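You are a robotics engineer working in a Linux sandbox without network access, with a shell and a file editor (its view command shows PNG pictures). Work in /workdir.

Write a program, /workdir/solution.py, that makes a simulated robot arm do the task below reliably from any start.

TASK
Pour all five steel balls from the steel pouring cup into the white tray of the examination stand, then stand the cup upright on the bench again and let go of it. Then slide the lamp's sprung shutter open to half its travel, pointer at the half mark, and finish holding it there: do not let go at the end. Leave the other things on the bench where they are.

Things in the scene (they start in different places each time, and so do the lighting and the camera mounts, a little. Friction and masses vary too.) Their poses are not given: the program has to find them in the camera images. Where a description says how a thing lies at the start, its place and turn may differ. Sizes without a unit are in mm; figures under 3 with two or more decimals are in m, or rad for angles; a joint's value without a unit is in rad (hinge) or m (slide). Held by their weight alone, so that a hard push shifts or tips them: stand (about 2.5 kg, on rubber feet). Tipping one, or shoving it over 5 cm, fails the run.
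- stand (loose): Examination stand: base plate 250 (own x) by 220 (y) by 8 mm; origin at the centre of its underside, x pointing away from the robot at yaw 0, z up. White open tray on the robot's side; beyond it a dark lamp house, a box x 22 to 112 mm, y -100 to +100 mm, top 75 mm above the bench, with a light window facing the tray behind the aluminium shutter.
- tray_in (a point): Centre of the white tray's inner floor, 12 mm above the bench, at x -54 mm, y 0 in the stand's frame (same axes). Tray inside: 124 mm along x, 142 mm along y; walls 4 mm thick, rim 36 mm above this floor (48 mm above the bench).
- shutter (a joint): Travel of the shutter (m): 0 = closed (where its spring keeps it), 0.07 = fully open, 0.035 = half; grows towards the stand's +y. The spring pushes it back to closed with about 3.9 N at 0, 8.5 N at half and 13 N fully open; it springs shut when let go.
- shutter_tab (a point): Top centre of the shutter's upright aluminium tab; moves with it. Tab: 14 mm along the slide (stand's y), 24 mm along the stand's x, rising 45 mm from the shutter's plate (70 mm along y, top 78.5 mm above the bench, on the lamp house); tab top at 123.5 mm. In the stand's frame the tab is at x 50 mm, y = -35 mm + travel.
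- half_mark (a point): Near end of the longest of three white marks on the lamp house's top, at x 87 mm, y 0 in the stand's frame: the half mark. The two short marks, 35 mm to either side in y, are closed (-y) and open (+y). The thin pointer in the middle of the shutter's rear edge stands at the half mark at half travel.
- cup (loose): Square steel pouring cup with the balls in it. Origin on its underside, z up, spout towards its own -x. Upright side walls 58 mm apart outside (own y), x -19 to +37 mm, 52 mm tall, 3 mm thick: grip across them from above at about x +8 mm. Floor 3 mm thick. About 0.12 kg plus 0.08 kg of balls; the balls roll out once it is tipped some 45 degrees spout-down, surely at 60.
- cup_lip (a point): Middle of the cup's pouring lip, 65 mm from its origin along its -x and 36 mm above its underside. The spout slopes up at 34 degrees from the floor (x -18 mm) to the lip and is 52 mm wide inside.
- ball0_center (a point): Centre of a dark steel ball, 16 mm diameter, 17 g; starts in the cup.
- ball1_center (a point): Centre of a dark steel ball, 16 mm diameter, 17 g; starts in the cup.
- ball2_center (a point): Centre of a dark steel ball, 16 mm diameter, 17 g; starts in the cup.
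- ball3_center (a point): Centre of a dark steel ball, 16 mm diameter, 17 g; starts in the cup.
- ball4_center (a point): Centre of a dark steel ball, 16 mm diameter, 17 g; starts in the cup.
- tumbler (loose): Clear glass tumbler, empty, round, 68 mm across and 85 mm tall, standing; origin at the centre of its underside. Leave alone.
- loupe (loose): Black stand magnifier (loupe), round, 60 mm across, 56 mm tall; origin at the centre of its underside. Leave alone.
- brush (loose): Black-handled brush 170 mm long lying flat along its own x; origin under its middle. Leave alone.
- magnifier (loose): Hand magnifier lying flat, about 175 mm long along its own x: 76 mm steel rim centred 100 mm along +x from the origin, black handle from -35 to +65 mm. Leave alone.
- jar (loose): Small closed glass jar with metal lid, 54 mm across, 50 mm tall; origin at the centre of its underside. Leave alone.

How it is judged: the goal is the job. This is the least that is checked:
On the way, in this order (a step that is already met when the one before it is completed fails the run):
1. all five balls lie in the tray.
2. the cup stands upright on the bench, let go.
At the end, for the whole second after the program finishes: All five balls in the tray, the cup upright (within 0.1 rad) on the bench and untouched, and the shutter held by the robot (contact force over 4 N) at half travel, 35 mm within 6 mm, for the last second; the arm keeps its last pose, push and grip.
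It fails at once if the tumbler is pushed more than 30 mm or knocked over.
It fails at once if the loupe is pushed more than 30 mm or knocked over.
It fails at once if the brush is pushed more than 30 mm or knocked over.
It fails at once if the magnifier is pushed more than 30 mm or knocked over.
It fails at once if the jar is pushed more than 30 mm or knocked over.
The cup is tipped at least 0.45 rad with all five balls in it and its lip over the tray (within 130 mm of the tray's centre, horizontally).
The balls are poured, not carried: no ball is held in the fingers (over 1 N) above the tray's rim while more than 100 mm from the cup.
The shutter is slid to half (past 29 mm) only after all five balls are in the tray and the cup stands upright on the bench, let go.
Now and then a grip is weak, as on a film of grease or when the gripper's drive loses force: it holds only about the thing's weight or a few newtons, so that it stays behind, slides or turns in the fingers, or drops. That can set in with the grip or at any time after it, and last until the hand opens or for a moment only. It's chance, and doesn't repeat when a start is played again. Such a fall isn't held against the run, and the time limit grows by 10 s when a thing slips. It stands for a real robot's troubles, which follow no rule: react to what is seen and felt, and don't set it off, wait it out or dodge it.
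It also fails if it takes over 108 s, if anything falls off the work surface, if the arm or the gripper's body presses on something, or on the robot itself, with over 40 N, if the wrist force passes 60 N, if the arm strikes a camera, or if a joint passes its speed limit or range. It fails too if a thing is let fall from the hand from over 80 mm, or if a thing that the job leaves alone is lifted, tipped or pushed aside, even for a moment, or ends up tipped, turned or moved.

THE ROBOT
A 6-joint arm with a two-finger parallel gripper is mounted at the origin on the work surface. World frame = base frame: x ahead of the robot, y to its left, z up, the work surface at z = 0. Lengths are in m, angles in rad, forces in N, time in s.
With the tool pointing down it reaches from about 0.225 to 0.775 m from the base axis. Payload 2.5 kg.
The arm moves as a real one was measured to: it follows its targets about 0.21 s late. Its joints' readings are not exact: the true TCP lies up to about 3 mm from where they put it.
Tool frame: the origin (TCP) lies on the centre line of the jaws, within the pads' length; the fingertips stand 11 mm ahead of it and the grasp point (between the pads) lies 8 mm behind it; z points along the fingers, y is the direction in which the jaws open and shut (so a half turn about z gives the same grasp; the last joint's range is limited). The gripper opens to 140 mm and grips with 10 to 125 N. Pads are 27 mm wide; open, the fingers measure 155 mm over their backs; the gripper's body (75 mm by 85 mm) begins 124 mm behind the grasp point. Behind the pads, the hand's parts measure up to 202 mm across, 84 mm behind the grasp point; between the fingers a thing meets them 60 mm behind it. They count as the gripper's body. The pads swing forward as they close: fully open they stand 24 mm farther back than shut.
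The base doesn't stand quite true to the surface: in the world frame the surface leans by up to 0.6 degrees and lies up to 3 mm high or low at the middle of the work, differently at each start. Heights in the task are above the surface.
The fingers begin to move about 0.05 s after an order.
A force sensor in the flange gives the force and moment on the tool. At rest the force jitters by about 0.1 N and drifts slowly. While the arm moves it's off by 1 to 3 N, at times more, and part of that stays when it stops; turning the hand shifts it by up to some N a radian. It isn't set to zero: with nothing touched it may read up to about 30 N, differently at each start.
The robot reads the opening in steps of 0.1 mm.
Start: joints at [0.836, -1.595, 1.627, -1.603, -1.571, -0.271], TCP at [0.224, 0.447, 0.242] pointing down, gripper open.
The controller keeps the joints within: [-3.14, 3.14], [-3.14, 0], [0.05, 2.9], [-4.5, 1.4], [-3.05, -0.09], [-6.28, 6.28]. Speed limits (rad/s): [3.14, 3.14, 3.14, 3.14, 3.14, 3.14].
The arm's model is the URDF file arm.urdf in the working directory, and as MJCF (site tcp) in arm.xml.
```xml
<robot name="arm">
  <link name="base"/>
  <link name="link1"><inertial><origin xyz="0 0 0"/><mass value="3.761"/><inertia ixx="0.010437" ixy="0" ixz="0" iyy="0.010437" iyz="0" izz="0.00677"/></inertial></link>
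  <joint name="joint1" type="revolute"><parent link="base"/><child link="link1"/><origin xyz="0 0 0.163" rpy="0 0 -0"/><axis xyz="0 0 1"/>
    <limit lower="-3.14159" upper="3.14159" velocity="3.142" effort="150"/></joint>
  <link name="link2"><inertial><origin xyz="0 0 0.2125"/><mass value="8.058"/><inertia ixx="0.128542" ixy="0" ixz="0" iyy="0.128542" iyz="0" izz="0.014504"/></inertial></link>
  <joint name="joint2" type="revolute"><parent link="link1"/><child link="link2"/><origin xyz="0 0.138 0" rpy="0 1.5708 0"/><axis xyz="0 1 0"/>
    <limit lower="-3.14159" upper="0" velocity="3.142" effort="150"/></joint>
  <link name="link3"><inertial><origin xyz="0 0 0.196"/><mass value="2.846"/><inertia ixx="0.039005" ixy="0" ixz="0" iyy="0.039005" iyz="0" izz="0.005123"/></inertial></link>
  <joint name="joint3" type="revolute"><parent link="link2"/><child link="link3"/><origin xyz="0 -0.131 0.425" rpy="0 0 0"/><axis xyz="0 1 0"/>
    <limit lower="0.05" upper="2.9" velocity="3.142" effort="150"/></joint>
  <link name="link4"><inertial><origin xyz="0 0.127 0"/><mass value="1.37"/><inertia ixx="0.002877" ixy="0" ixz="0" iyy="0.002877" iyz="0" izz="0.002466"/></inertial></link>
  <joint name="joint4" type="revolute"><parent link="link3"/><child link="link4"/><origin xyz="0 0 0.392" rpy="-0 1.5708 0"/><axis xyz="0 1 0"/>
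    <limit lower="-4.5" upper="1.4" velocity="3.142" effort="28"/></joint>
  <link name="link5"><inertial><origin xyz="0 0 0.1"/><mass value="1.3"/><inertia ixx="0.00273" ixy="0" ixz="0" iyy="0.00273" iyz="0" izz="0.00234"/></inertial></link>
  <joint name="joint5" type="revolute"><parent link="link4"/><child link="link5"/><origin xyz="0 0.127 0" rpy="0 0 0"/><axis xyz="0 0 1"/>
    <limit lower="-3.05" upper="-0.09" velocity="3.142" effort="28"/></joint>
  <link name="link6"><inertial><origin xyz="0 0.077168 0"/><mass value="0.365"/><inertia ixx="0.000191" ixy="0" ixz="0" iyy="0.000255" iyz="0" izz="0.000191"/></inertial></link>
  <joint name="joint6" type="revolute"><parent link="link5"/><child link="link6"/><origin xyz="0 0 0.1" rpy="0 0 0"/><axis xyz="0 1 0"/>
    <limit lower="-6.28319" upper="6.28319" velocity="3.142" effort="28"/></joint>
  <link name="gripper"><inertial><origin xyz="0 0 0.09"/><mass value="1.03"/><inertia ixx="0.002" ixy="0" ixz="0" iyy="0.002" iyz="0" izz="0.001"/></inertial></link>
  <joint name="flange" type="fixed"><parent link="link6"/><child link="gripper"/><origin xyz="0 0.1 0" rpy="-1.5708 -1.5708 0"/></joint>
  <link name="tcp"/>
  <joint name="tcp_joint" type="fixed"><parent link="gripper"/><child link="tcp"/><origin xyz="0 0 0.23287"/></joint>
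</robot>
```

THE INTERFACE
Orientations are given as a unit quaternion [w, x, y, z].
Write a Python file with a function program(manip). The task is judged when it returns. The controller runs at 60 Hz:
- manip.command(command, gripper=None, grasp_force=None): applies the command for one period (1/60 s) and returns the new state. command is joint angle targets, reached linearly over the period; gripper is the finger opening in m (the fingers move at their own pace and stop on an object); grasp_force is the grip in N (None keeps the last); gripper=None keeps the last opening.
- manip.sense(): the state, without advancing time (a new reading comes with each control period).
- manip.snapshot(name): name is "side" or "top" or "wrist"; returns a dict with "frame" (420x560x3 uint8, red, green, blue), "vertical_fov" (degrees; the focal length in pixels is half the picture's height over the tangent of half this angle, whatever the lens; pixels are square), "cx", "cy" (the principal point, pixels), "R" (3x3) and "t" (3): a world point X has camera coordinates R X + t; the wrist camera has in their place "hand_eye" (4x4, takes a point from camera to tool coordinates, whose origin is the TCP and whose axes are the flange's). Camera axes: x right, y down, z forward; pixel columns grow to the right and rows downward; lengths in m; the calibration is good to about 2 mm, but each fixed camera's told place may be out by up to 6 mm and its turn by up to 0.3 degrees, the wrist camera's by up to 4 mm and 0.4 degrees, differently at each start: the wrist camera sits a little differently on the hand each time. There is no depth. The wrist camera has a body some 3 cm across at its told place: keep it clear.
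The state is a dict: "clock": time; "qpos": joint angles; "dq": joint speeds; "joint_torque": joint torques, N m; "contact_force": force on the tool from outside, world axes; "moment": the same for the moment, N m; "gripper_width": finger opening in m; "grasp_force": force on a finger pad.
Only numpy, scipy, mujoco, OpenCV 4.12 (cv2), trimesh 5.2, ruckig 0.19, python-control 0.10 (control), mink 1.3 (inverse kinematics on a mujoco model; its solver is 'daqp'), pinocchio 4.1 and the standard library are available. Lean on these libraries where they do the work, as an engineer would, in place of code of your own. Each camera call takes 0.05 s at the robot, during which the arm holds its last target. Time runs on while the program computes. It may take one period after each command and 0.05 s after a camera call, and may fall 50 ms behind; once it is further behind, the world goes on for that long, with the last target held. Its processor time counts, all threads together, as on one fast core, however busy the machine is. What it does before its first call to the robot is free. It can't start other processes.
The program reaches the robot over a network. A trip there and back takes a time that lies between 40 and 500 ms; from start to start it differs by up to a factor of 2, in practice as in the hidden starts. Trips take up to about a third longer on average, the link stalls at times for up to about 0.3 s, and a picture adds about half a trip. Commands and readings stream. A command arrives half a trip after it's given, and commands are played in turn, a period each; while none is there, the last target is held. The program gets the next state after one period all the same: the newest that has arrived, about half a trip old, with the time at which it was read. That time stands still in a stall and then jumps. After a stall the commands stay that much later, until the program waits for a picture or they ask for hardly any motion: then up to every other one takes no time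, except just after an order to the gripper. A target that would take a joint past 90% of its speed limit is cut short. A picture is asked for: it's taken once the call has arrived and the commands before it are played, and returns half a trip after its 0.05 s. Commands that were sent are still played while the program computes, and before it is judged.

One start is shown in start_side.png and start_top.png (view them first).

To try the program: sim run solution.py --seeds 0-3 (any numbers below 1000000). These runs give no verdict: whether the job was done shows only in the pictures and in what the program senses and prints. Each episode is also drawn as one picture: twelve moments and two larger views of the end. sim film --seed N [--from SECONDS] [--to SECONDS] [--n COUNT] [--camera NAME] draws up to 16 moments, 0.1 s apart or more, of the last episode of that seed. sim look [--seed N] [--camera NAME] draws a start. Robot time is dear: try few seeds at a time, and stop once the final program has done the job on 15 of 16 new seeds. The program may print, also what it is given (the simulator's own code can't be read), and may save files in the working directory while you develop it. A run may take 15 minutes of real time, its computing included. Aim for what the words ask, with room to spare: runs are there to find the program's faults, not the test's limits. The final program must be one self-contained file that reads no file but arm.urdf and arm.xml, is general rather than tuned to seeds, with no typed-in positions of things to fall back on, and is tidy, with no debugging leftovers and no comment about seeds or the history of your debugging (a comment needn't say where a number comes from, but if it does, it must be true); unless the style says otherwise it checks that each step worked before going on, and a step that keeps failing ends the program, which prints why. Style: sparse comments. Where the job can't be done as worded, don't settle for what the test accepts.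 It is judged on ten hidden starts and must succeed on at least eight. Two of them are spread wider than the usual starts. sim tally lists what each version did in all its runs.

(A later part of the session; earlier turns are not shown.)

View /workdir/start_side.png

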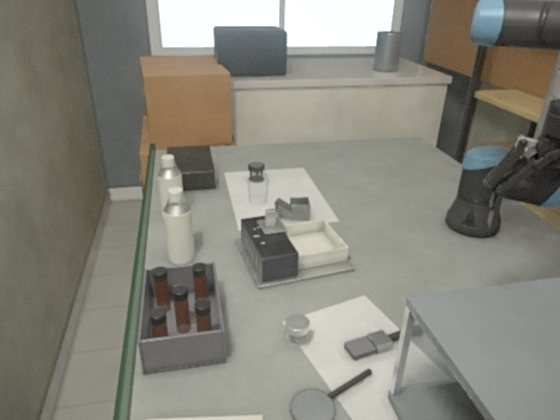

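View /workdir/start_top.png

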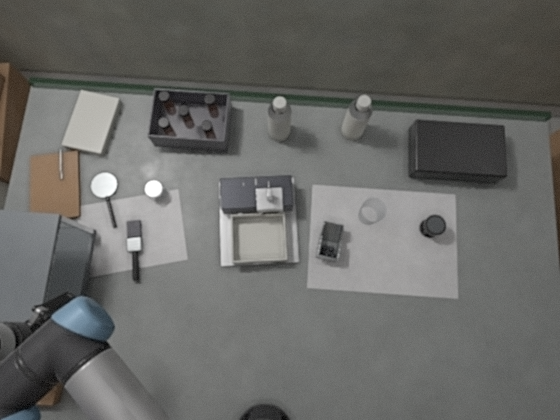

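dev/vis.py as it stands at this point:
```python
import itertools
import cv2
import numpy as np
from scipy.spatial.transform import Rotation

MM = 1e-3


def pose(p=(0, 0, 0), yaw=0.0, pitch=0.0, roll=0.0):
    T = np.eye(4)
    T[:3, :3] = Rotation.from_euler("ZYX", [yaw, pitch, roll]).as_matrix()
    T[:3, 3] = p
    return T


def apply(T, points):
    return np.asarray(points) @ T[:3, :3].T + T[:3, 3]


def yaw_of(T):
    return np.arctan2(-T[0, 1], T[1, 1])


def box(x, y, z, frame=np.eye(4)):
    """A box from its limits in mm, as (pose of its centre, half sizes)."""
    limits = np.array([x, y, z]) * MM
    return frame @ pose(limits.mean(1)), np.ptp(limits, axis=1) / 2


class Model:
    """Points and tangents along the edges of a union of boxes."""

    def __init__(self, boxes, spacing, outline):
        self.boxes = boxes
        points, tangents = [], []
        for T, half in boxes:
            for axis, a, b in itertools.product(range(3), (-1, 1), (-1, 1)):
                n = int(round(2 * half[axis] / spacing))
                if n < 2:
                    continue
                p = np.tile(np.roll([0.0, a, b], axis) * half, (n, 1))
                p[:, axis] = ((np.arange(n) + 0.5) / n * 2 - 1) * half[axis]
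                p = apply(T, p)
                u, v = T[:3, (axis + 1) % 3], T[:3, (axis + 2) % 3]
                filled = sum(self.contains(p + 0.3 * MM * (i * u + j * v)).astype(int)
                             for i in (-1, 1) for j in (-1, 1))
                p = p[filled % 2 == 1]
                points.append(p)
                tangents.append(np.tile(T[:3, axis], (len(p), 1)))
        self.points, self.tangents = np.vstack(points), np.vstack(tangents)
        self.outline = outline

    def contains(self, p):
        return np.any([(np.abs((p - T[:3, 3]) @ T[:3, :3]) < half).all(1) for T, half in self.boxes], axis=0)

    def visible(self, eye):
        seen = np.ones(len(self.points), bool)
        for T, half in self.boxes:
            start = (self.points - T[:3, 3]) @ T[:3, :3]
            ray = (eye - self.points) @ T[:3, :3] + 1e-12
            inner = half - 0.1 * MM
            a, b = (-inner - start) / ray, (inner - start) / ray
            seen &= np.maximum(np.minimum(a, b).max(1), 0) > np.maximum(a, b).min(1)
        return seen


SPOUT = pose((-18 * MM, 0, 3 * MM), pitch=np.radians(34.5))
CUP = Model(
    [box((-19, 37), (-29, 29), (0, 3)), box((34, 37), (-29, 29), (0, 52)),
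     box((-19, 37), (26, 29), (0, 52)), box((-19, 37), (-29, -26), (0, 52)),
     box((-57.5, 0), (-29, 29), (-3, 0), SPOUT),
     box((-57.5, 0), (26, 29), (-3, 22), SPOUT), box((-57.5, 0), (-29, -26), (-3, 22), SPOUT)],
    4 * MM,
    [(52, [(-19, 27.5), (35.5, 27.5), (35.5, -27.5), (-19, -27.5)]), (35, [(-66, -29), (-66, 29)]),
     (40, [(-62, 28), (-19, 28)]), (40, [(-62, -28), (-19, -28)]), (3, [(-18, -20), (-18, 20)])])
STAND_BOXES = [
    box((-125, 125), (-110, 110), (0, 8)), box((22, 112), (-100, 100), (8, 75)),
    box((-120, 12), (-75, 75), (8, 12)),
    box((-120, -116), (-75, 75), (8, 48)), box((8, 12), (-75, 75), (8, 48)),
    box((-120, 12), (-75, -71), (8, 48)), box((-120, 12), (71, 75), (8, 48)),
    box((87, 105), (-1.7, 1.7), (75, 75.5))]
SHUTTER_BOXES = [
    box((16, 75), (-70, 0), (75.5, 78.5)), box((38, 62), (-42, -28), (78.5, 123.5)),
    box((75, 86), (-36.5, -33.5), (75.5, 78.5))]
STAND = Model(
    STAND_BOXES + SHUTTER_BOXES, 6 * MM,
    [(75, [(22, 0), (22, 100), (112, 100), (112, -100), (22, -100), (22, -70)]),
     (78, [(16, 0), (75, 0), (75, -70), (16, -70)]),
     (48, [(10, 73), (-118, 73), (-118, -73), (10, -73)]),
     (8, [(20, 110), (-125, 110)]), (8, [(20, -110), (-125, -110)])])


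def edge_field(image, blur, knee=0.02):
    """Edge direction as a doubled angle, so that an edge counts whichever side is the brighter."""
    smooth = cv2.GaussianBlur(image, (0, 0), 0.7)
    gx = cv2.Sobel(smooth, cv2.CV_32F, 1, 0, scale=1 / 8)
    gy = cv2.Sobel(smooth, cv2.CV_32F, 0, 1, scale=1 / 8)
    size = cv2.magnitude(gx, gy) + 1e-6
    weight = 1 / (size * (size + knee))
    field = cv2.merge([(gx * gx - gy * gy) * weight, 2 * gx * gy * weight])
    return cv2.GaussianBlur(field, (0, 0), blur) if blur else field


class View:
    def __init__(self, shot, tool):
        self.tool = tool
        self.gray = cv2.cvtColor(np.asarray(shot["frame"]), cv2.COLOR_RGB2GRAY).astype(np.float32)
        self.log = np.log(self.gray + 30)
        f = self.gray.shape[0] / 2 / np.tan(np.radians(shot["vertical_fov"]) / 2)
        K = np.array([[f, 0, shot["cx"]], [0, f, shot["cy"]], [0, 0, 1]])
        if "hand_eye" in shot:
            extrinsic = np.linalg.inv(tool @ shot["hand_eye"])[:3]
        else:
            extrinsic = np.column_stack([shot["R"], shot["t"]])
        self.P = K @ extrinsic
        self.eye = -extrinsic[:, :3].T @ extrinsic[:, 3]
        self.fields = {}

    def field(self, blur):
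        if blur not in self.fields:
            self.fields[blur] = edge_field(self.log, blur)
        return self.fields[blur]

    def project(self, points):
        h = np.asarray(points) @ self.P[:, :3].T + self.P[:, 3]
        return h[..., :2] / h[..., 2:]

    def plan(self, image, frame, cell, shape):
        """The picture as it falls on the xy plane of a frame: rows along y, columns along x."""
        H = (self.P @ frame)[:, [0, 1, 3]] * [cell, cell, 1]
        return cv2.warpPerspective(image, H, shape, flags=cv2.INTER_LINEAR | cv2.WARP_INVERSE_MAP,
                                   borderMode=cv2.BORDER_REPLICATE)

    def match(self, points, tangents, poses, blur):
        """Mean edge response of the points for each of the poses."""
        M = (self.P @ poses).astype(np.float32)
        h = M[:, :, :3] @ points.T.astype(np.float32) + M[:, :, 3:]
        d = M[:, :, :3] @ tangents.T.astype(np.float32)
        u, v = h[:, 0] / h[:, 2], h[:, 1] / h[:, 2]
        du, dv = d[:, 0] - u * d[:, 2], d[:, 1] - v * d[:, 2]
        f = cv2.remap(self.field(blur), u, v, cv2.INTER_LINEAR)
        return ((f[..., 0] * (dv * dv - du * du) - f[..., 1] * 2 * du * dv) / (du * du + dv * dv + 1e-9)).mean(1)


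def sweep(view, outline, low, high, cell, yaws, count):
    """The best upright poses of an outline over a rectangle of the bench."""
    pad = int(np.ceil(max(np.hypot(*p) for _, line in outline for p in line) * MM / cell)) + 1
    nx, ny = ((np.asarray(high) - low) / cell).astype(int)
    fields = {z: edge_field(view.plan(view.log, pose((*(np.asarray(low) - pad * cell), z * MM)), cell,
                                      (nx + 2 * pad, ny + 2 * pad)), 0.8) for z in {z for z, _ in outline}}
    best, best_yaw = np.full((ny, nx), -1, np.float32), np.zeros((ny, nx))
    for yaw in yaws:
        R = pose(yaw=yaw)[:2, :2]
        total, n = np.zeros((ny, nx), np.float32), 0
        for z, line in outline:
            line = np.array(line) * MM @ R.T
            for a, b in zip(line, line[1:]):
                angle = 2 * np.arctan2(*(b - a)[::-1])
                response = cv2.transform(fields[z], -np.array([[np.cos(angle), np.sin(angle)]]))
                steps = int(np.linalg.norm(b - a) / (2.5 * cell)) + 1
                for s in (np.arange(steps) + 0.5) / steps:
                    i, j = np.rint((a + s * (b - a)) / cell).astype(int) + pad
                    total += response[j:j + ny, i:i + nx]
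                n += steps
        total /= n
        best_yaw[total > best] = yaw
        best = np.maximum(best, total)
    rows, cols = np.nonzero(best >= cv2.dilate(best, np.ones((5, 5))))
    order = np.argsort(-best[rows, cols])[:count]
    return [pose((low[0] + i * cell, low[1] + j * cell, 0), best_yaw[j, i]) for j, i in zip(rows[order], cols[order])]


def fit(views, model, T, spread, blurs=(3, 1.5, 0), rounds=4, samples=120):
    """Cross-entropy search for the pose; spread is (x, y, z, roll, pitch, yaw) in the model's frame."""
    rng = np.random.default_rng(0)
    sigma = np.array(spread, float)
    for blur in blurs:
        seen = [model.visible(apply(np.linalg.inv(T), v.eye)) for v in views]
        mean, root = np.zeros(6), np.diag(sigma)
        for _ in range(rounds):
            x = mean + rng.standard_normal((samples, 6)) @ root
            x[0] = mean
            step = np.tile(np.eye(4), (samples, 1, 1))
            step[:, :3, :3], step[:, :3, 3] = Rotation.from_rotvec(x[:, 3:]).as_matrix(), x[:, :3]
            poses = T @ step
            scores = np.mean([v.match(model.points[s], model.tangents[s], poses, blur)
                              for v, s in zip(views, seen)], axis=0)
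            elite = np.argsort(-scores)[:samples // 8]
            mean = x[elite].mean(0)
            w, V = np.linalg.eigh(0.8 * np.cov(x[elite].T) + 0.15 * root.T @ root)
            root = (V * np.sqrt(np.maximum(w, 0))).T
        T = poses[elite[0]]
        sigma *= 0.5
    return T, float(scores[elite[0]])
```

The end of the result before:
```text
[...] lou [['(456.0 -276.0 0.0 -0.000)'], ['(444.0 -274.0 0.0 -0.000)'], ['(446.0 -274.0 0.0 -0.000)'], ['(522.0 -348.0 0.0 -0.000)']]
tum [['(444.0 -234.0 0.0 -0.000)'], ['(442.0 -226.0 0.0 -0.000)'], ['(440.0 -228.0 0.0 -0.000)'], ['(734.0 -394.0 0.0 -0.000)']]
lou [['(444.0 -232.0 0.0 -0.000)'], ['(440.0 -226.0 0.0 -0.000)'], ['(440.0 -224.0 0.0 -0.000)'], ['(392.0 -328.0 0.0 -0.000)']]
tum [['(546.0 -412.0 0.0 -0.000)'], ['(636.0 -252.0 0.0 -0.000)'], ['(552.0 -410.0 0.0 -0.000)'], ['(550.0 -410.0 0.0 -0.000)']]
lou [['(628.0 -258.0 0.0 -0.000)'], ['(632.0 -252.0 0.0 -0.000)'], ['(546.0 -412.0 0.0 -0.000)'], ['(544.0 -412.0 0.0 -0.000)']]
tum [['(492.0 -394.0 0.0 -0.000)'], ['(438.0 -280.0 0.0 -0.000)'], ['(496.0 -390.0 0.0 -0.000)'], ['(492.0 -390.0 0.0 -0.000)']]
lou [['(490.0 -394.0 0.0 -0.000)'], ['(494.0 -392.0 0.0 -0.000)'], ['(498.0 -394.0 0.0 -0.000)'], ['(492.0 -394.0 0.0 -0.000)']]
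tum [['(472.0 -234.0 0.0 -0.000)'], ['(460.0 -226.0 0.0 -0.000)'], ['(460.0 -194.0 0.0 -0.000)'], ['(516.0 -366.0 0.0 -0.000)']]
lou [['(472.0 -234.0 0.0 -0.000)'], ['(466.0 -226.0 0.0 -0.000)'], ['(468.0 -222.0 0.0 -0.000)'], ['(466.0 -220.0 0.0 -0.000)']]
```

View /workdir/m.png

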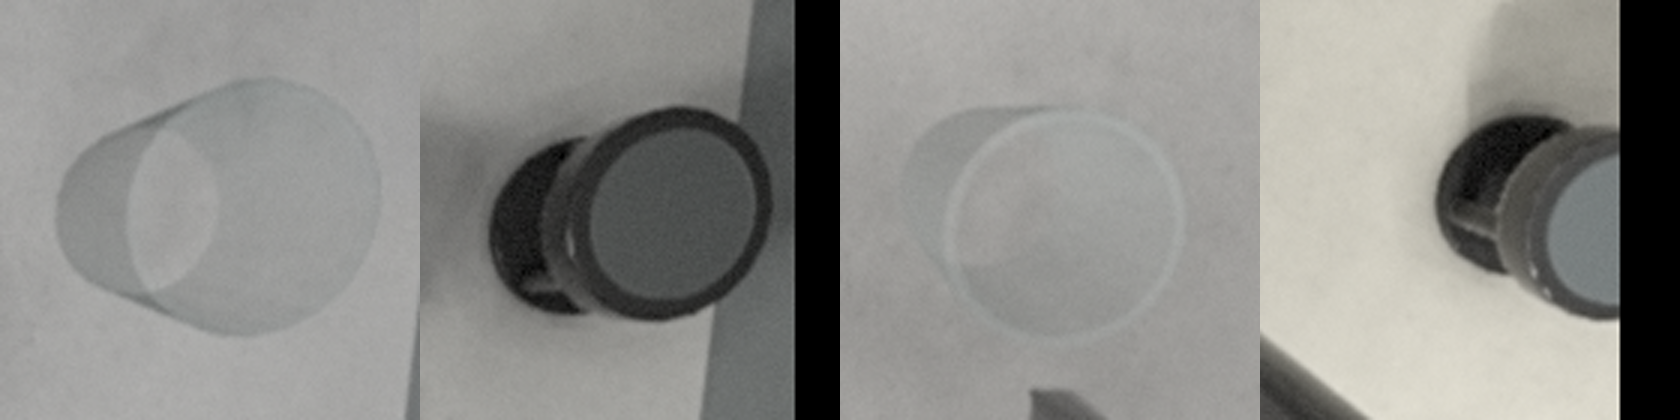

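```bash
cd /workdir; python - <<'E'
s=open('dev/vis.py').read()
s=s.replace("import itertools\nimport cv2\nimport numpy as np\n","import itertools\n\nimport cv2\nimport mink\nimport mujoco\nimport numpy as np\nimport ruckig\n")
s=s.replace("def __init__(self, boxes, spacing, outline):","def __init__(self, boxes, spacing, outline=(), creases=()):")
s=s.replace("""        self.points, self.tangents = np.vstack""","""        for a, b in np.array(creases) * MM:
            length = np.linalg.norm(b - a)
            points.append(np.linspace(a, b, int(2 * length / spacing)))
            tangents.append(np.tile((b - a) / length, (len(points[-1]), 1)))
        self.points, self.tangents = np.vstack""")
s=s.replace("(3, [(-18, -20), (-18, 20)])])","(3, [(-18, -20), (-18, 20)])],\n    [((-18, -24, 3), (-18, 24, 3))])")
s=s.replace("-57.5","-57")
s=s.replace("self.log = np.log(self.gray + 30)","self.level = self.gray / np.median(self.gray)").replace("self.log","self.level").replace("view.log","view.level")
open('dev/vis.py','w').write(s)
E
cat > dev/main.py <<'E'


PERIOD = 1 / 60
TRANSIT = 0.17
GRIP = np.array([8, 0, 25]) * MM
LIP = np.array([-65, 0, 36]) * MM
TRAY = np.array([-54, 0, 12]) * MM
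CUP_WIDTH, JAWS_CLEAR, GRIP_FORCE = 58 * MM, 75 * MM, 40.0
TURNED_ROUND = pose((-28 * MM, 0, 0), np.pi)


class Failure(Exception):
    pass


def tool_pose(x):
    """Tool pose from (x, y, z, yaw, pitch); at pitch 0 the fingers point down."""
    return pose(x[:3], x[3], x[4], np.pi)


def near(angle, reference):
    return reference + (angle - reference + np.pi) % (2 * np.pi) - np.pi


class Arm:
    def __init__(self, manip):
        self.kinematics = mink.Configuration(mujoco.MjModel.from_xml_path("arm.xml"))
        self.task = mink.FrameTask("tcp", "site", 1.0, 0.3, lm_damping=1e-6)
        self.manip = manip
        self.state = manip.sense()
        self.q = np.array(self.state["qpos"])
        T = self.forward(self.q)
        self.x = np.array([*T[:3, 3], np.arctan2(T[1, 0], T[0, 0]), 0.0])

    def forward(self, q):
        self.kinematics.update(np.array(q))
        return self.kinematics.get_transform_frame_to_world("tcp", "site").as_matrix()

    def inverse(self, x, q):
        self.kinematics.update(q)
        self.task.set_target(mink.SE3.from_matrix(tool_pose(x)))
        for _ in range(30):
            if np.abs(self.task.compute_error(self.kinematics)).max() < 1e-5:
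                return self.kinematics.q.copy()
            v = mink.solve_ik(self.kinematics, [self.task], 1.0, "daqp", damping=1e-6)
            self.kinematics.integrate_inplace(v, min(1.0, 0.5 / np.abs(v).max()))
        raise Failure(f"the arm cannot reach {np.round(x, 3)}")

    def step(self, **gripper):
        self.state = self.manip.command(self.q, **gripper)

    def move(self, goal, speed=0.35, turn=1.6, accel=0.9):
        order = ruckig.InputParameter(5)
        order.current_position, order.target_position = list(self.x), list(goal)
        order.max_velocity = [speed] * 3 + [turn] * 2
        order.max_acceleration = [accel] * 3 + [2.5 * turn] * 2
        order.max_jerk = [6 * a for a in order.max_acceleration]
        order.synchronization = ruckig.Synchronization.Phase
        path = ruckig.Trajectory(5)
        ruckig.Ruckig(5).calculate(order, path)
        for t in np.arange(PERIOD, path.duration + PERIOD, PERIOD):
            self.x = np.array(path.at_time(min(t, path.duration))[0])
            self.q = self.inverse(self.x, self.q)
            self.step()

    def rise(self, z, **limits):
        self.move([*self.x[:2], z, *self.x[3:]], **limits)

    def wait(self, seconds):
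        for _ in range(int(seconds / PERIOD)):
            self.step()

    def settle(self):
        for _ in range(150):
            self.step()
            if np.abs(self.state["qpos"] - self.q).max() < 6e-4:
                return

    def jaws(self, width, force=GRIP_FORCE):
        self.step(gripper=width, grasp_force=force)

    def await_jaws(self, width):
        for _ in range(150):
            self.step()
            if abs(self.state["gripper_width"] - width) < 2 * MM:
                return True
        return False

    def look(self, camera="wrist"):
        if camera == "wrist":
            self.settle()
        shot = self.manip.snapshot(camera)
        self.state = self.manip.sense()
        return View(shot, self.forward(self.state["qpos"]))


def best_fit(views, model, starts, spread, **options):
    return max((fit(views, model, T, spread, **options) for T in starts), key=lambda r: r[1])


def show(T): return f"({T[0,3]*1e3:.1f} {T[1,3]*1e3:.1f} {T[2,3]*1e3:.1f} ypr {np.round(Rotation.from_matrix(T[:3,:3]).as_euler('ZYX'),3)})"


def program(manip):
    cv2.setNumThreads(1)
    arm = Arm(manip)
    def log(*a): print(f"{arm.state['clock']:.1f}", *a)
    top = arm.look("top")
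    arm.move(arm.x + [0.03, -0.08, 0.06, 0, 0])
    stand, score = best_fit([top], STAND, sweep(top, STAND.outline, (0.25, -0.5), (0.85, 0.5), 4 * MM, np.arange(-0.9, 0.91, 0.05), 3),
                            (4 * MM, 4 * MM, 0, 0, 0, 0.03), blurs=(1, 0), samples=64)
    arm.move([*apply(stand, (-0.025, 0, 0.2)), yaw_of(stand), 0])
    view = arm.look()
    stand, score = fit([view], STAND, stand, (6 * MM, 6 * MM, 4 * MM, 0, 0, 0.02))
    log("stand", show(stand), score)
    starts = sweep(top, CUP.outline, (0.15, -0.75), (0.8, 0.75), 3 * MM, np.arange(0, 6.28, 0.131), 25)
    starts = [T for T in starts if (np.abs(apply(np.linalg.inv(stand), T[:3, 3])[:2]) > (0.135, 0.12)).any()]
    cup, score = best_fit([top], CUP, [T @ F for T in starts for F in (np.eye(4), TURNED_ROUND)], (3 * MM, 3 * MM, 0, 0, 0, 0.07), blurs=(0,), samples=48)
    pour_yaw = yaw_of(stand) + np.pi / 2
    arm.jaws(0.14)
    arm.move([*apply(cup, (-0.045, 0, 0.19)), near(yaw_of(cup), pour_yaw), 0])
    first = arm.look()
    starts = sweep(first, CUP.outline, cup[:2, 3] - 0.06, cup[:2, 3] + 0.06, 2 * MM, np.arange(0, 6.28, 0.087), 3)
    r = [best_fit([first], CUP, [T @ F for T in starts], (3 * MM, 3 * MM, 3 * MM, 0, 0, 0.05), blurs=(1.5, 0)) for F in (np.eye(4), TURNED_ROUND)]
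    cup, score = max(r, key=lambda a: a[1])
    log("cup", show(cup), [a[1] for a in r])
    arm.jaws(JAWS_CLEAR)
    arm.move([*apply(cup, (0.008, 0, 0.115)), near(yaw_of(cup), pour_yaw), 0])
    second = arm.look()
    cup, score = fit([first, second], CUP, cup, (2 * MM, 2 * MM, 3 * MM, 0, 0, 0.02), blurs=(1.5, 0, 0))
    log("cup", show(cup), score)
    grasp = np.array([*apply(cup, GRIP), near(yaw_of(cup), pour_yaw), 0])
    arm.move(grasp, speed=0.12)
    arm.settle()
    arm.jaws(0.0)
    log("closed", arm.await_jaws(CUP_WIDTH))
    arm.wait(0.3)
    held = np.linalg.inv(tool_pose(grasp)) @ cup
    def check(name):
        nonlocal held
        v = View(manip.snapshot("wrist"), np.eye(4))
        U, score = fit([v], CUP, held, (2 * MM, 2 * MM, 3 * MM, 0, 0.04, 0.01), blurs=(2, 0, 0))
        log(name, show(pose(roll=np.pi) @ U), round(score, 2), arm.state["gripper_width"], arm.state["grasp_force"])
        if arm.state["gripper_width"] < 0.05: raise Failure("lost")
    try:
        check("gripped")
        arm.rise(grasp[2] + 0.012); arm.settle()
        check("lifted")
        arm.rise(0.13)
        def pour_pose(tilt, y, z):
            lip = apply(stand, (TRAY[0], y, z))
            return [*(lip - apply(pose(yaw=pour_yaw, pitch=-tilt), LIP - GRIP)), pour_yaw, -tilt]
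        over = pour_pose(0, -0.045, 0.096)
        arm.move([*over[:2], 0.13, *over[3:]], speed=0.25)
        arm.move(over); arm.settle()
        check("over")
        arm.move(pour_pose(0.55, -0.03, 0.058), turn=0.8); arm.settle()
        check("half")
        arm.move(pour_pose(1.15, -0.015, 0.042), turn=0.45); arm.settle(); arm.wait(0.5)
        check("full")
        arm.move(pour_pose(0.55, -0.03, 0.058), turn=1.0)
        arm.move(over, turn=1.0); arm.settle()
        check("back")
        arm.rise(0.13)
        arm.move([*grasp[:2], 0.13, *grasp[3:]], speed=0.25)
        arm.rise(grasp[2] + 0.01); arm.settle()
        check("low")
        arm.rise(grasp[2] + 0.0005, speed=0.02); arm.settle()
    except Failure:
        arm.wait(1); arm.look("top"); arm.look("side"); arm.jaws(JAWS_CLEAR); arm.wait(.5); arm.rise(.2); arm.move([*arm.x[:4],0]); arm.jaws(.14); arm.wait(.5); arm.look()
        return
    arm.jaws(JAWS_CLEAR)
    arm.await_jaws(JAWS_CLEAR)
    arm.rise(TRANSIT)
    arm.look()
    arm.jaws(0.14)
    arm.move([*apply(stand, (-0.105, 0, TRANSIT)), yaw_of(stand), 0])
    view = arm.look()
    arm.jaws(0.0)
    def push(travel, z): return [*apply(stand, (0.05, -0.0495 + travel, z)), yaw_of(stand), 0]
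    arm.move(push(-0.012, 0.155))
    view = arm.look()
    stand, score = fit([view], STAND, stand, (2 * MM, 2 * MM, 2 * MM, 0, 0, 0.01), blurs=(1.5, 0))
    log("stand", show(stand), score)
    arm.move(push(-0.012, 0.108), speed=0.1)
    arm.look()
    arm.move(push(0.022, 0.108), speed=0.03)
    arm.look()
    arm.move(push(0.035, 0.108), speed=0.03)
    arm.look()
    arm.wait(.5)
    log("end")
E
cat > dev/rec.py <<'E'


_program = program
def program(manip):
    import pickle, os, hashlib
    class Rec:
        shots=[]; log=[]
        def sense(s): return manip.sense()
        def command(s,q,**k):
            st=manip.command(q,**k); s.log.append((np.array(q),k,st)); return st
        def snapshot(s,n):
            d=manip.snapshot(n); s.shots.append(dict(d,name=n,state=manip.sense())); return d
    r=Rec()
    try: _program(r)
    finally:
        tag=hashlib.md5(np.array(r.shots[0]['R']).tobytes()).hexdigest()[:5]
        print('tag',tag)
        pickle.dump((r.shots,r.log),open(f'data/r_{tag}.pkl','wb'))
E
cat dev/vis.py dev/main.py dev/rec.py > dev/run.py; sim run dev/run.py --seeds 0-3
```

```text
seed 0: ran (50.18 s, 0.77 s of it while the program computed)
  peaks (forces smoothed over 0.04 s; joint_speed as a share of its limit): {'wrist_N': 9.43, 'joint_speed': 0.33}
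  printed:
    3.9 stand (550.4 -4.9 1.4 ypr [-0.273  0.     0.   ]) 0.6964132189750671
    6.8 cup (559.2 -340.5 -1.2 ypr [-0.184  0.     0.   ]) [0.6534770131111145, 0.6579309105873108]
    8.7 cup (559.3 -340.7 2.4 ypr [-0.18 -0.    0.  ]) 0.6023757457733154
    10.7 closed True
    11.0 gripped (-8.6 -1.8 -26.6 ypr [0.003 0.015 0.   ]) 0.57 0.056835000000000004 42.11268424987793
    12.3 lifted (-9.5 -1.9 -27.4 ypr [0.005 0.025 0.   ]) 0.58 0.056835000000000004 41.80914759635925
    16.8 over (-10.5 -1.7 -28.4 ypr [ 0.002  0.026 -0.   ]) 0.53 0.056835000000000004 41.80538535118103
    19.1 half (-9.4 -1.9 -27.3 ypr [0.002 0.023 0.   ]) 0.59 0.056835000000000004 41.7745167016983
    22.5 full (-8.5 -1.9 -26.7 ypr [-0.    0.01  0.  ]) 0.69 0.056835000000000004 42.15096116065979
    25.8 back (-10.4 -1.7 -28.4 ypr [ 0.001  0.029 -0.   ]) 0.53 0.056835000000000004 42.08805978298187
    30.4 low (-8.7 -2.1 -26.1 ypr [-0.001  0.013 -0.   ]) 0.56 0.056835000000000004 42.031474113464355
    38.9 stand (550.4 -4.9 3.2 ypr [-0.272  0.     0.   ]) 0.5741202235221863
    48.7 end
    tag 9707e
seed 1: ran (47.24 s, 0.95 s of it while the program computed)
  peaks (forces smoothed over 0.04 s; joint_speed as a share of its limit): {'wrist_N': 9.12, 'joint_speed': 0.42}
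  printed:
    3.6 stand (512.1 39.1 -1.2 ypr [0.25 0.   0.  ]) 0.6590098142623901
    6.2 cup (516.4 -150.7 -3.4 ypr [-0.047  0.     0.   ]) [0.7051485776901245, 0.705096960067749]
    8.0 cup (516.4 -151.0 -0.6 ypr [-0.047  0.     0.   ]) 0.6786259412765503
    10.0 closed True
    10.3 gripped (-8.6 1.5 -24.9 ypr [0.01  0.015 0.   ]) 0.64 0.056835000000000004 42.53743350505829
    11.5 lifted (-8.5 1.5 -24.8 ypr [0.01  0.014 0.   ]) 0.6 0.056835000000000004 42.06628203392029
    15.7 over (-9.5 1.8 -25.8 ypr [0.004 0.017 0.   ]) 0.61 0.056835000000000004 42.03910231590271
    17.9 half (-9.6 1.8 -25.3 ypr [0.005 0.03  0.   ]) 0.61 0.056835000000000004 41.9430148601532
    21.2 full (-8.9 1.5 -24.6 ypr [-0.003  0.006 -0.   ]) 0.55 0.056835000000000004 42.1765011548996
    24.4 back (-9.7 1.6 -25.5 ypr [0.002 0.025 0.   ]) 0.61 0.056835000000000004 42.11516261100769
    28.6 low (-8.9 1.5 -25.0 ypr [0.008 0.021 0.   ]) 0.59 0.056835000000000004 42.20204472541809
    36.2 stand (511.2 39.5 -2.3 ypr [0.248 0.    0.   ]) 0.5240068435668945
    45.8 end
    tag 23d0e
seed 2: ran (57.22 s, 0.67 s of it while the program computed)
  peaks (forces smoothed over 0.04 s; joint_speed as a share of its limit): {'wrist_N': 11.34, 'joint_speed': 0.65}
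  printed:
    4.0 stand (473.0 94.6 -3.2 ypr [-0.235  0.     0.   ]) 0.6815242171287537
    8.6 cup (546.8 -325.7 -7.9 ypr [-2.71  0.    0.  ]) [0.6747802495956421, 0.6749904751777649]
    10.8 cup (546.8 -325.9 -3.5 ypr [-2.723  0.     0.   ]) 0.5940351486206055
    12.9 closed True
    13.2 gripped (-8.4 -1.8 -25.0 ypr [-0.006  0.013 -0.   ]) 0.57 0.056835000000000004 42.357176542282104
    14.7 lifted (-8.5 -1.8 -25.2 ypr [-0.009  0.014 -0.   ]) 0.55 0.056835000000000004 42.05074846744537
    19.8 over (-9.2 -2.1 -26.6 ypr [0.002 0.012 0.   ]) 0.66 0.056835000000000004 42.01314389705658
    22.3 half (-9.5 -1.7 -27.0 ypr [-0.017  0.024 -0.   ]) 0.57 0.056835000000000004 41.913201212882996
    25.9 full (-9.2 -1.8 -26.2 ypr [-0.006  0.024 -0.   ]) 0.72 0.056835000000000004 42.57197320461273
    29.5 back (-9.2 -1.9 -25.7 ypr [-0.001  0.014 -0.   ]) 0.66 0.056835000000000004 42.53189206123352
    34.5 low (-10.1 -1.8 -26.8 ypr [-0.006  0.033 -0.   ]) 0.54 0.056835000000000004 42.593010663986206
    45.4 stand (473.6 95.2 -2.7 ypr [-0.235  0.     0.   ]) 0.5893052816390991
    55.6 end
    tag 26de4
seed 3: ran (55.86 s, 0.72 s of it while the program computed)
  peaks (forces smoothed over 0.04 s; joint_speed as a share of its limit): {'wrist_N': 8.89, 'joint_speed': 0.67}
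  printed:
    3.8 stand (600.4 122.7 -4.4 ypr [0.043 0.    0.   ]) 0.7138200998306274
    8.4 cup (520.3 -469.7 -6.5 ypr [-2.472  0.     0.   ]) [0.7266091704368591, 0.7267747521400452]
    10.3 cup (520.2 -469.7 -3.3 ypr [-2.476  0.     0.   ]) 0.7002519369125366
    12.3 closed True
    12.6 gripped (-8.2 -0.9 -24.8 ypr [0.002 0.012 0.   ]) 0.63 0.056835000000000004 42.14402496814728
    14.0 lifted (-8.3 -1.0 -25.1 ypr [0.001 0.016 0.   ]) 0.58 0.056835000000000004 41.73141896724701
    19.5 over (-8.9 -0.9 -25.2 ypr [0.   0.02 0.  ]) 0.68 0.056835000000000004 41.721121072769165
    21.9 half (-8.7 -1.2 -24.4 ypr [0.002 0.005 0.   ]) 0.59 0.056835000000000004 41.67472243309021
    25.4 full (-8.3 -0.9 -24.9 ypr [0.002 0.007 0.   ]) 0.72 0.056835000000000004 41.90543532371521
    28.7 back (-9.0 -1.0 -25.3 ypr [0.001 0.024 0.   ]) 0.68 0.056835000000000004 41.85278534889221
    34.3 low (-8.2 -0.9 -24.8 ypr [0.002 0.014 0.   ]) 0.59 0.056835000000000004 41.92578613758087
    44.5 stand (600.8 123.4 -1.9 ypr [0.045 0.    0.   ]) 0.5979499220848083
    54.3 end
    tag 3f0dd
seed 0 drawn, picture: /workdir/pics/film_13_0.png
seed 1 drawn, picture: /workdir/pics/film_13_1.png
seed 2 drawn, picture: /workdir/pics/film_13_2.png
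seed 3 drawn, picture: /workdir/pics/film_13_3.png
4 run
```

View /workdir/pics/film_13_0.png

```bash
cd /workdir; cat > dev/sheet.py <<'E'
import pickle,sys,cv2,numpy as np
ims=[]
for t in sys.argv[1].split(','):
    shots,log=pickle.load(open(f'data/r_{t}.pkl','rb'))
    idx=eval(sys.argv[2]) if len(sys.argv)>2 else range(len(shots))
    for i in idx:
        if i>=len(shots): continue
        s=shots[i]; im=np.ascontiguousarray(s['frame'][:,:,::-1]); cv2.putText(im,f"{t} {i} t={s['state']['clock']:.1f}",(5,18),0,.6,(0,255,255),2); ims.append(im)
while len(ims)%4: ims.append(ims[0]*0)
im=np.vstack([np.hstack(ims[i:i+4]) for i in range(0,len(ims),4)])
cv2.imwrite('m.png',cv2.resize(im,None,fx=.75,fy=.75,interpolation=cv2.INTER_AREA))
E
python dev/sheet.py 9707e 'range(1,17)'; python - <<'E'
import pickle,numpy as np
np.set_printoptions(precision=2,suppress=True,linewidth=160)
shots,log=pickle.load(open('data/r_9707e.pkl','rb'))
for q,k,s in log[::15]:
    if 9<s['clock']<18 or s['clock']>40: print(round(s['clock'],2),s['contact_force'],s['moment'],round(s['gripper_width'],4),round(s['grasp_force'],1))
E
```

View /workdir/m.png

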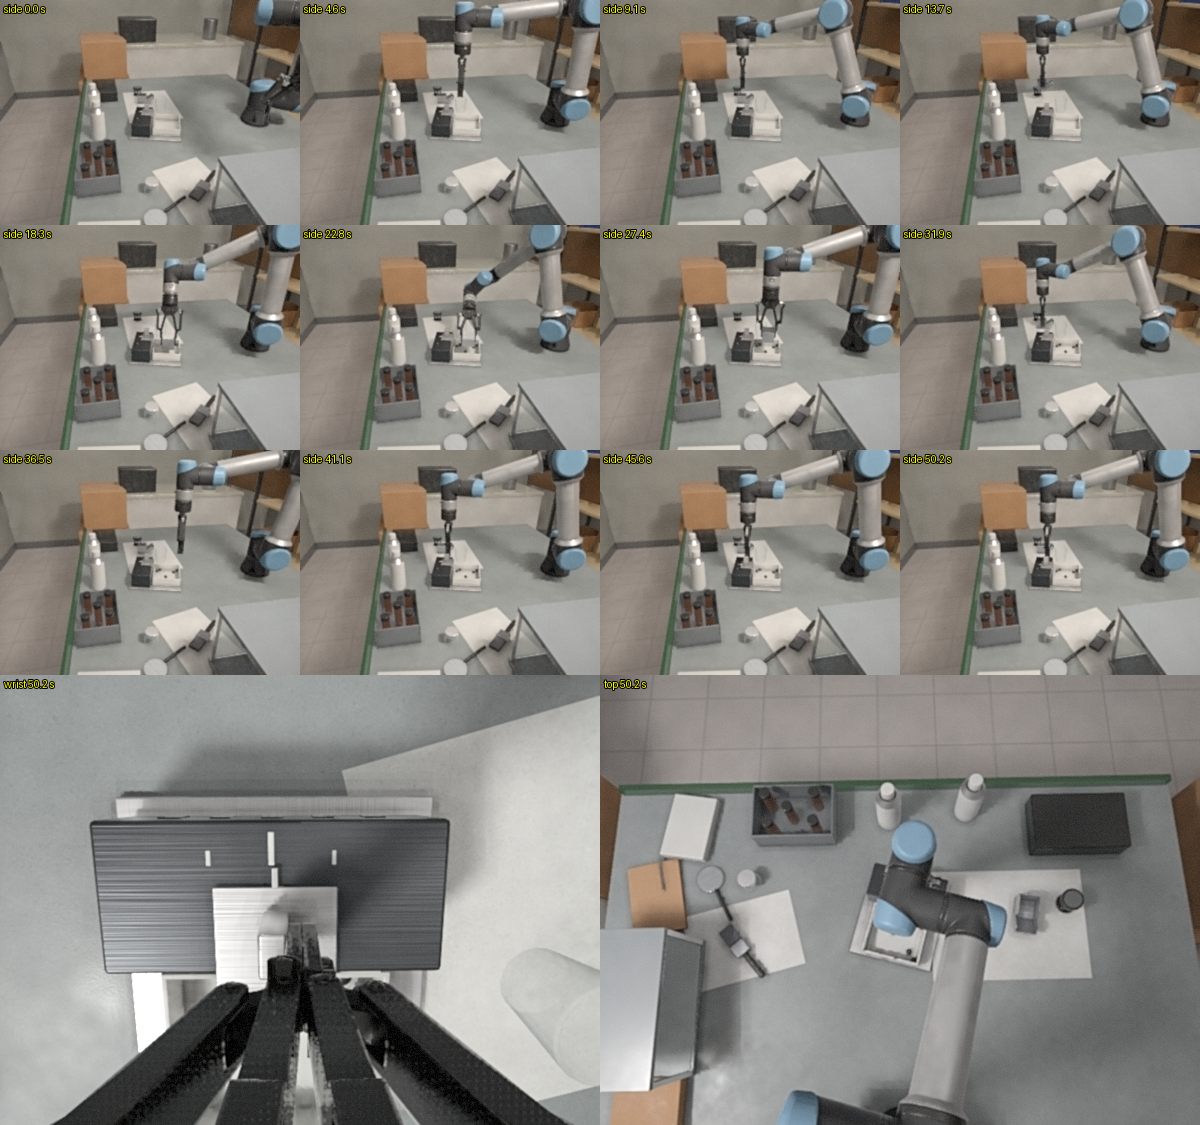

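```text
9.13 [ 12.06  -0.37 -12.99] [-0.12 -0.35 -0.11] 0.0751 0.0
9.38 [ 12.28  -0.42 -13.39] [-0.13 -0.36 -0.1 ] 0.0751 0.0
9.63 [ 13.57  -0.81 -13.42] [-0.11 -0.36 -0.1 ] 0.0751 0.0
9.88 [ 11.73  -0.74 -14.52] [-0.11 -0.37 -0.11] 0.0751 0.0
10.13 [ 12.85   0.27 -14.44] [-0.11 -0.38 -0.12] 0.0751 0.0
10.38 [ 12.29  -0.2  -13.77] [-0.12 -0.38 -0.11] 0.0751 0.0
10.63 [ 12.54  -0.23 -13.69] [-0.12 -0.38 -0.11] 0.0671 0.0
10.88 [ 12.26   0.03 -10.86] [-0.   -0.36 -0.12] 0.0568 42.1
11.49 [ 12.18  -0.04 -10.95] [-0.   -0.34 -0.12] 0.0568 42.1
11.74 [ 12.51  -0.55 -16.52] [-0.1  -0.37 -0.11] 0.0568 41.8
11.99 [ 12.55  -0.17 -16.55] [-0.12 -0.38 -0.12] 0.0568 41.8
12.24 [ 12.36   0.05 -16.97] [-0.12 -0.36 -0.1 ] 0.0568 41.8
12.86 [ 12.18   0.04 -16.89] [-0.11 -0.36 -0.11] 0.0568 41.8
13.11 [ 12.43   0.47 -17.51] [-0.11 -0.37 -0.11] 0.0568 41.8
13.36 [ 13.32  -0.39 -17.72] [-0.11 -0.37 -0.1 ] 0.0568 41.8
13.61 [ 12.1    0.09 -16.4 ] [-0.11 -0.37 -0.1 ] 0.0568 41.8
13.86 [ 11.75  -0.33 -16.2 ] [-0.15 -0.37 -0.1 ] 0.0568 41.8
14.11 [ 12.55  -0.73 -15.27] [-0.28 -0.39 -0.11] 0.0568 41.8
14.36 [ 11.61   1.11 -16.51] [-0.09 -0.4  -0.1 ] 0.0568 41.8
14.61 [ 11.03   3.08 -15.52] [ 0.02 -0.39 -0.1 ] 0.0568 41.8
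14.86 [  7.63   4.88 -17.98] [ 0.07 -0.35 -0.1 ] 0.0568 41.8
15.11 [  6.43   8.54 -14.97] [ 0.13 -0.31 -0.1 ] 0.0568 41.8
15.36 [  5.74   6.98 -17.44] [ 0.22 -0.27 -0.09] 0.0568 41.8
15.61 [  4.31   9.22 -16.12] [ 0.43 -0.2  -0.09] 0.0568 41.8
15.86 [  2.4    8.84 -16.28] [ 0.26 -0.19 -0.08] 0.0568 41.8
16.11 [  2.55   8.58 -15.18] [ 0.24 -0.2  -0.08] 0.0568 41.8
16.36 [  2.65   7.97 -16.78] [ 0.24 -0.2  -0.08] 0.0568 41.8
16.61 [  2.89   8.91 -16.56] [ 0.25 -0.21 -0.08] 0.0568 41.8
17.22 [  2.7    8.83 -16.44] [ 0.23 -0.22 -0.09] 0.0568 41.8
17.47 [  2.7    8.61 -16.32] [ 0.24 -0.22 -0.09] 0.0568 41.8
17.72 [  1.55   9.95 -16.29] [ 0.24 -0.2  -0.09] 0.0568 41.8
17.97 [  2.59   9.73 -13.89] [-0.1  -0.11 -0.08] 0.0568 41.8
40.25 [ 12.21  -1.2  -14.01] [-0.16 -0.35 -0.11] 0.0 0.0
40.87 [ 12.22  -0.54 -14.03] [-0.15 -0.35 -0.1 ] 0.0 0.0
41.12 [ 11.99  -0.79 -13.9 ] [-0.17 -0.35 -0.11] 0.0 0.0
41.37 [ 12.36  -1.19 -14.71] [-0.16 -0.36 -0.12] 0.0 0.0
41.62 [ 10.59  -5.91 -14.25] [-1.56  0.23 -0.1 ] -0.0 2.3
41.87 [  9.31  -6.52 -12.49] [-1.8   0.47 -0.1 ] -0.0 2.8
42.12 [  9.21  -7.25 -12.81] [-2.01  0.69 -0.11] -0.0 3.3
42.37 [  8.8   -7.7  -12.38] [-2.1   0.78 -0.09] -0.0 3.4
42.62 [  8.77  -7.65 -12.34] [-2.11  0.79 -0.11] -0.0 3.4
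42.87 [  9.    -7.58 -12.24] [-2.12  0.78 -0.11] -0.0 3.4
43.12 [  8.63  -7.82 -12.15] [-2.11  0.79 -0.1 ] -0.0 3.4
43.37 [  8.72  -7.73 -12.39] [-2.11  0.79 -0.11] -0.0 3.4
43.62 [  8.98  -7.79 -12.15] [-2.12  0.78 -0.09] -0.0 3.4
43.87 [  8.71  -7.95 -12.15] [-2.11  0.79 -0.09] -0.0 3.4
44.12 [  8.81  -7.81 -12.31] [-2.12  0.78 -0.1 ] -0.0 3.4
44.37 [  8.86  -7.65 -12.42] [-2.11  0.78 -0.1 ] -0.0 3.4
44.98 [  8.85  -7.65 -12.25] [-2.11  0.79 -0.11] -0.0 3.4
45.23 [  8.51  -8.64 -11.93] [-2.21  0.86 -0.1 ] -0.0 3.6
45.48 [  6.83  -8.75 -11.97] [-2.42  1.11 -0.1 ] -0.0 4.0
45.73 [  7.27  -8.7  -11.11] [-2.5   1.2  -0.09] -0.0 4.2
45.98 [  7.31  -8.53 -11.16] [-2.51  1.23 -0.1 ] -0.0 4.3
46.23 [  7.09  -8.62 -11.02] [-2.52  1.23 -0.1 ] -0.0 4.3
46.48 [  7.04  -8.85 -10.99] [-2.51  1.23 -0.1 ] -0.0 4.3
46.73 [  7.33  -8.36 -11.28] [-2.53  1.25 -0.09] -0.0 4.3
46.98 [  7.19  -8.43 -11.11] [-2.52  1.22 -0.1 ] -0.0 4.3
47.23 [  7.13  -8.82 -11.07] [-2.53  1.23 -0.09] -0.0 4.3
47.48 [  7.14  -8.76 -10.99] [-2.52  1.22 -0.09] -0.0 4.3
47.73 [  7.14  -8.65 -11.1 ] [-2.53  1.23 -0.09] -0.0 4.3
48.33 [  7.31  -8.81 -10.82] [-2.53  1.22 -0.09] -0.0 4.3
48.58 [  7.37  -8.45 -10.91] [-2.51  1.23 -0.1 ] -0.0 4.3
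```

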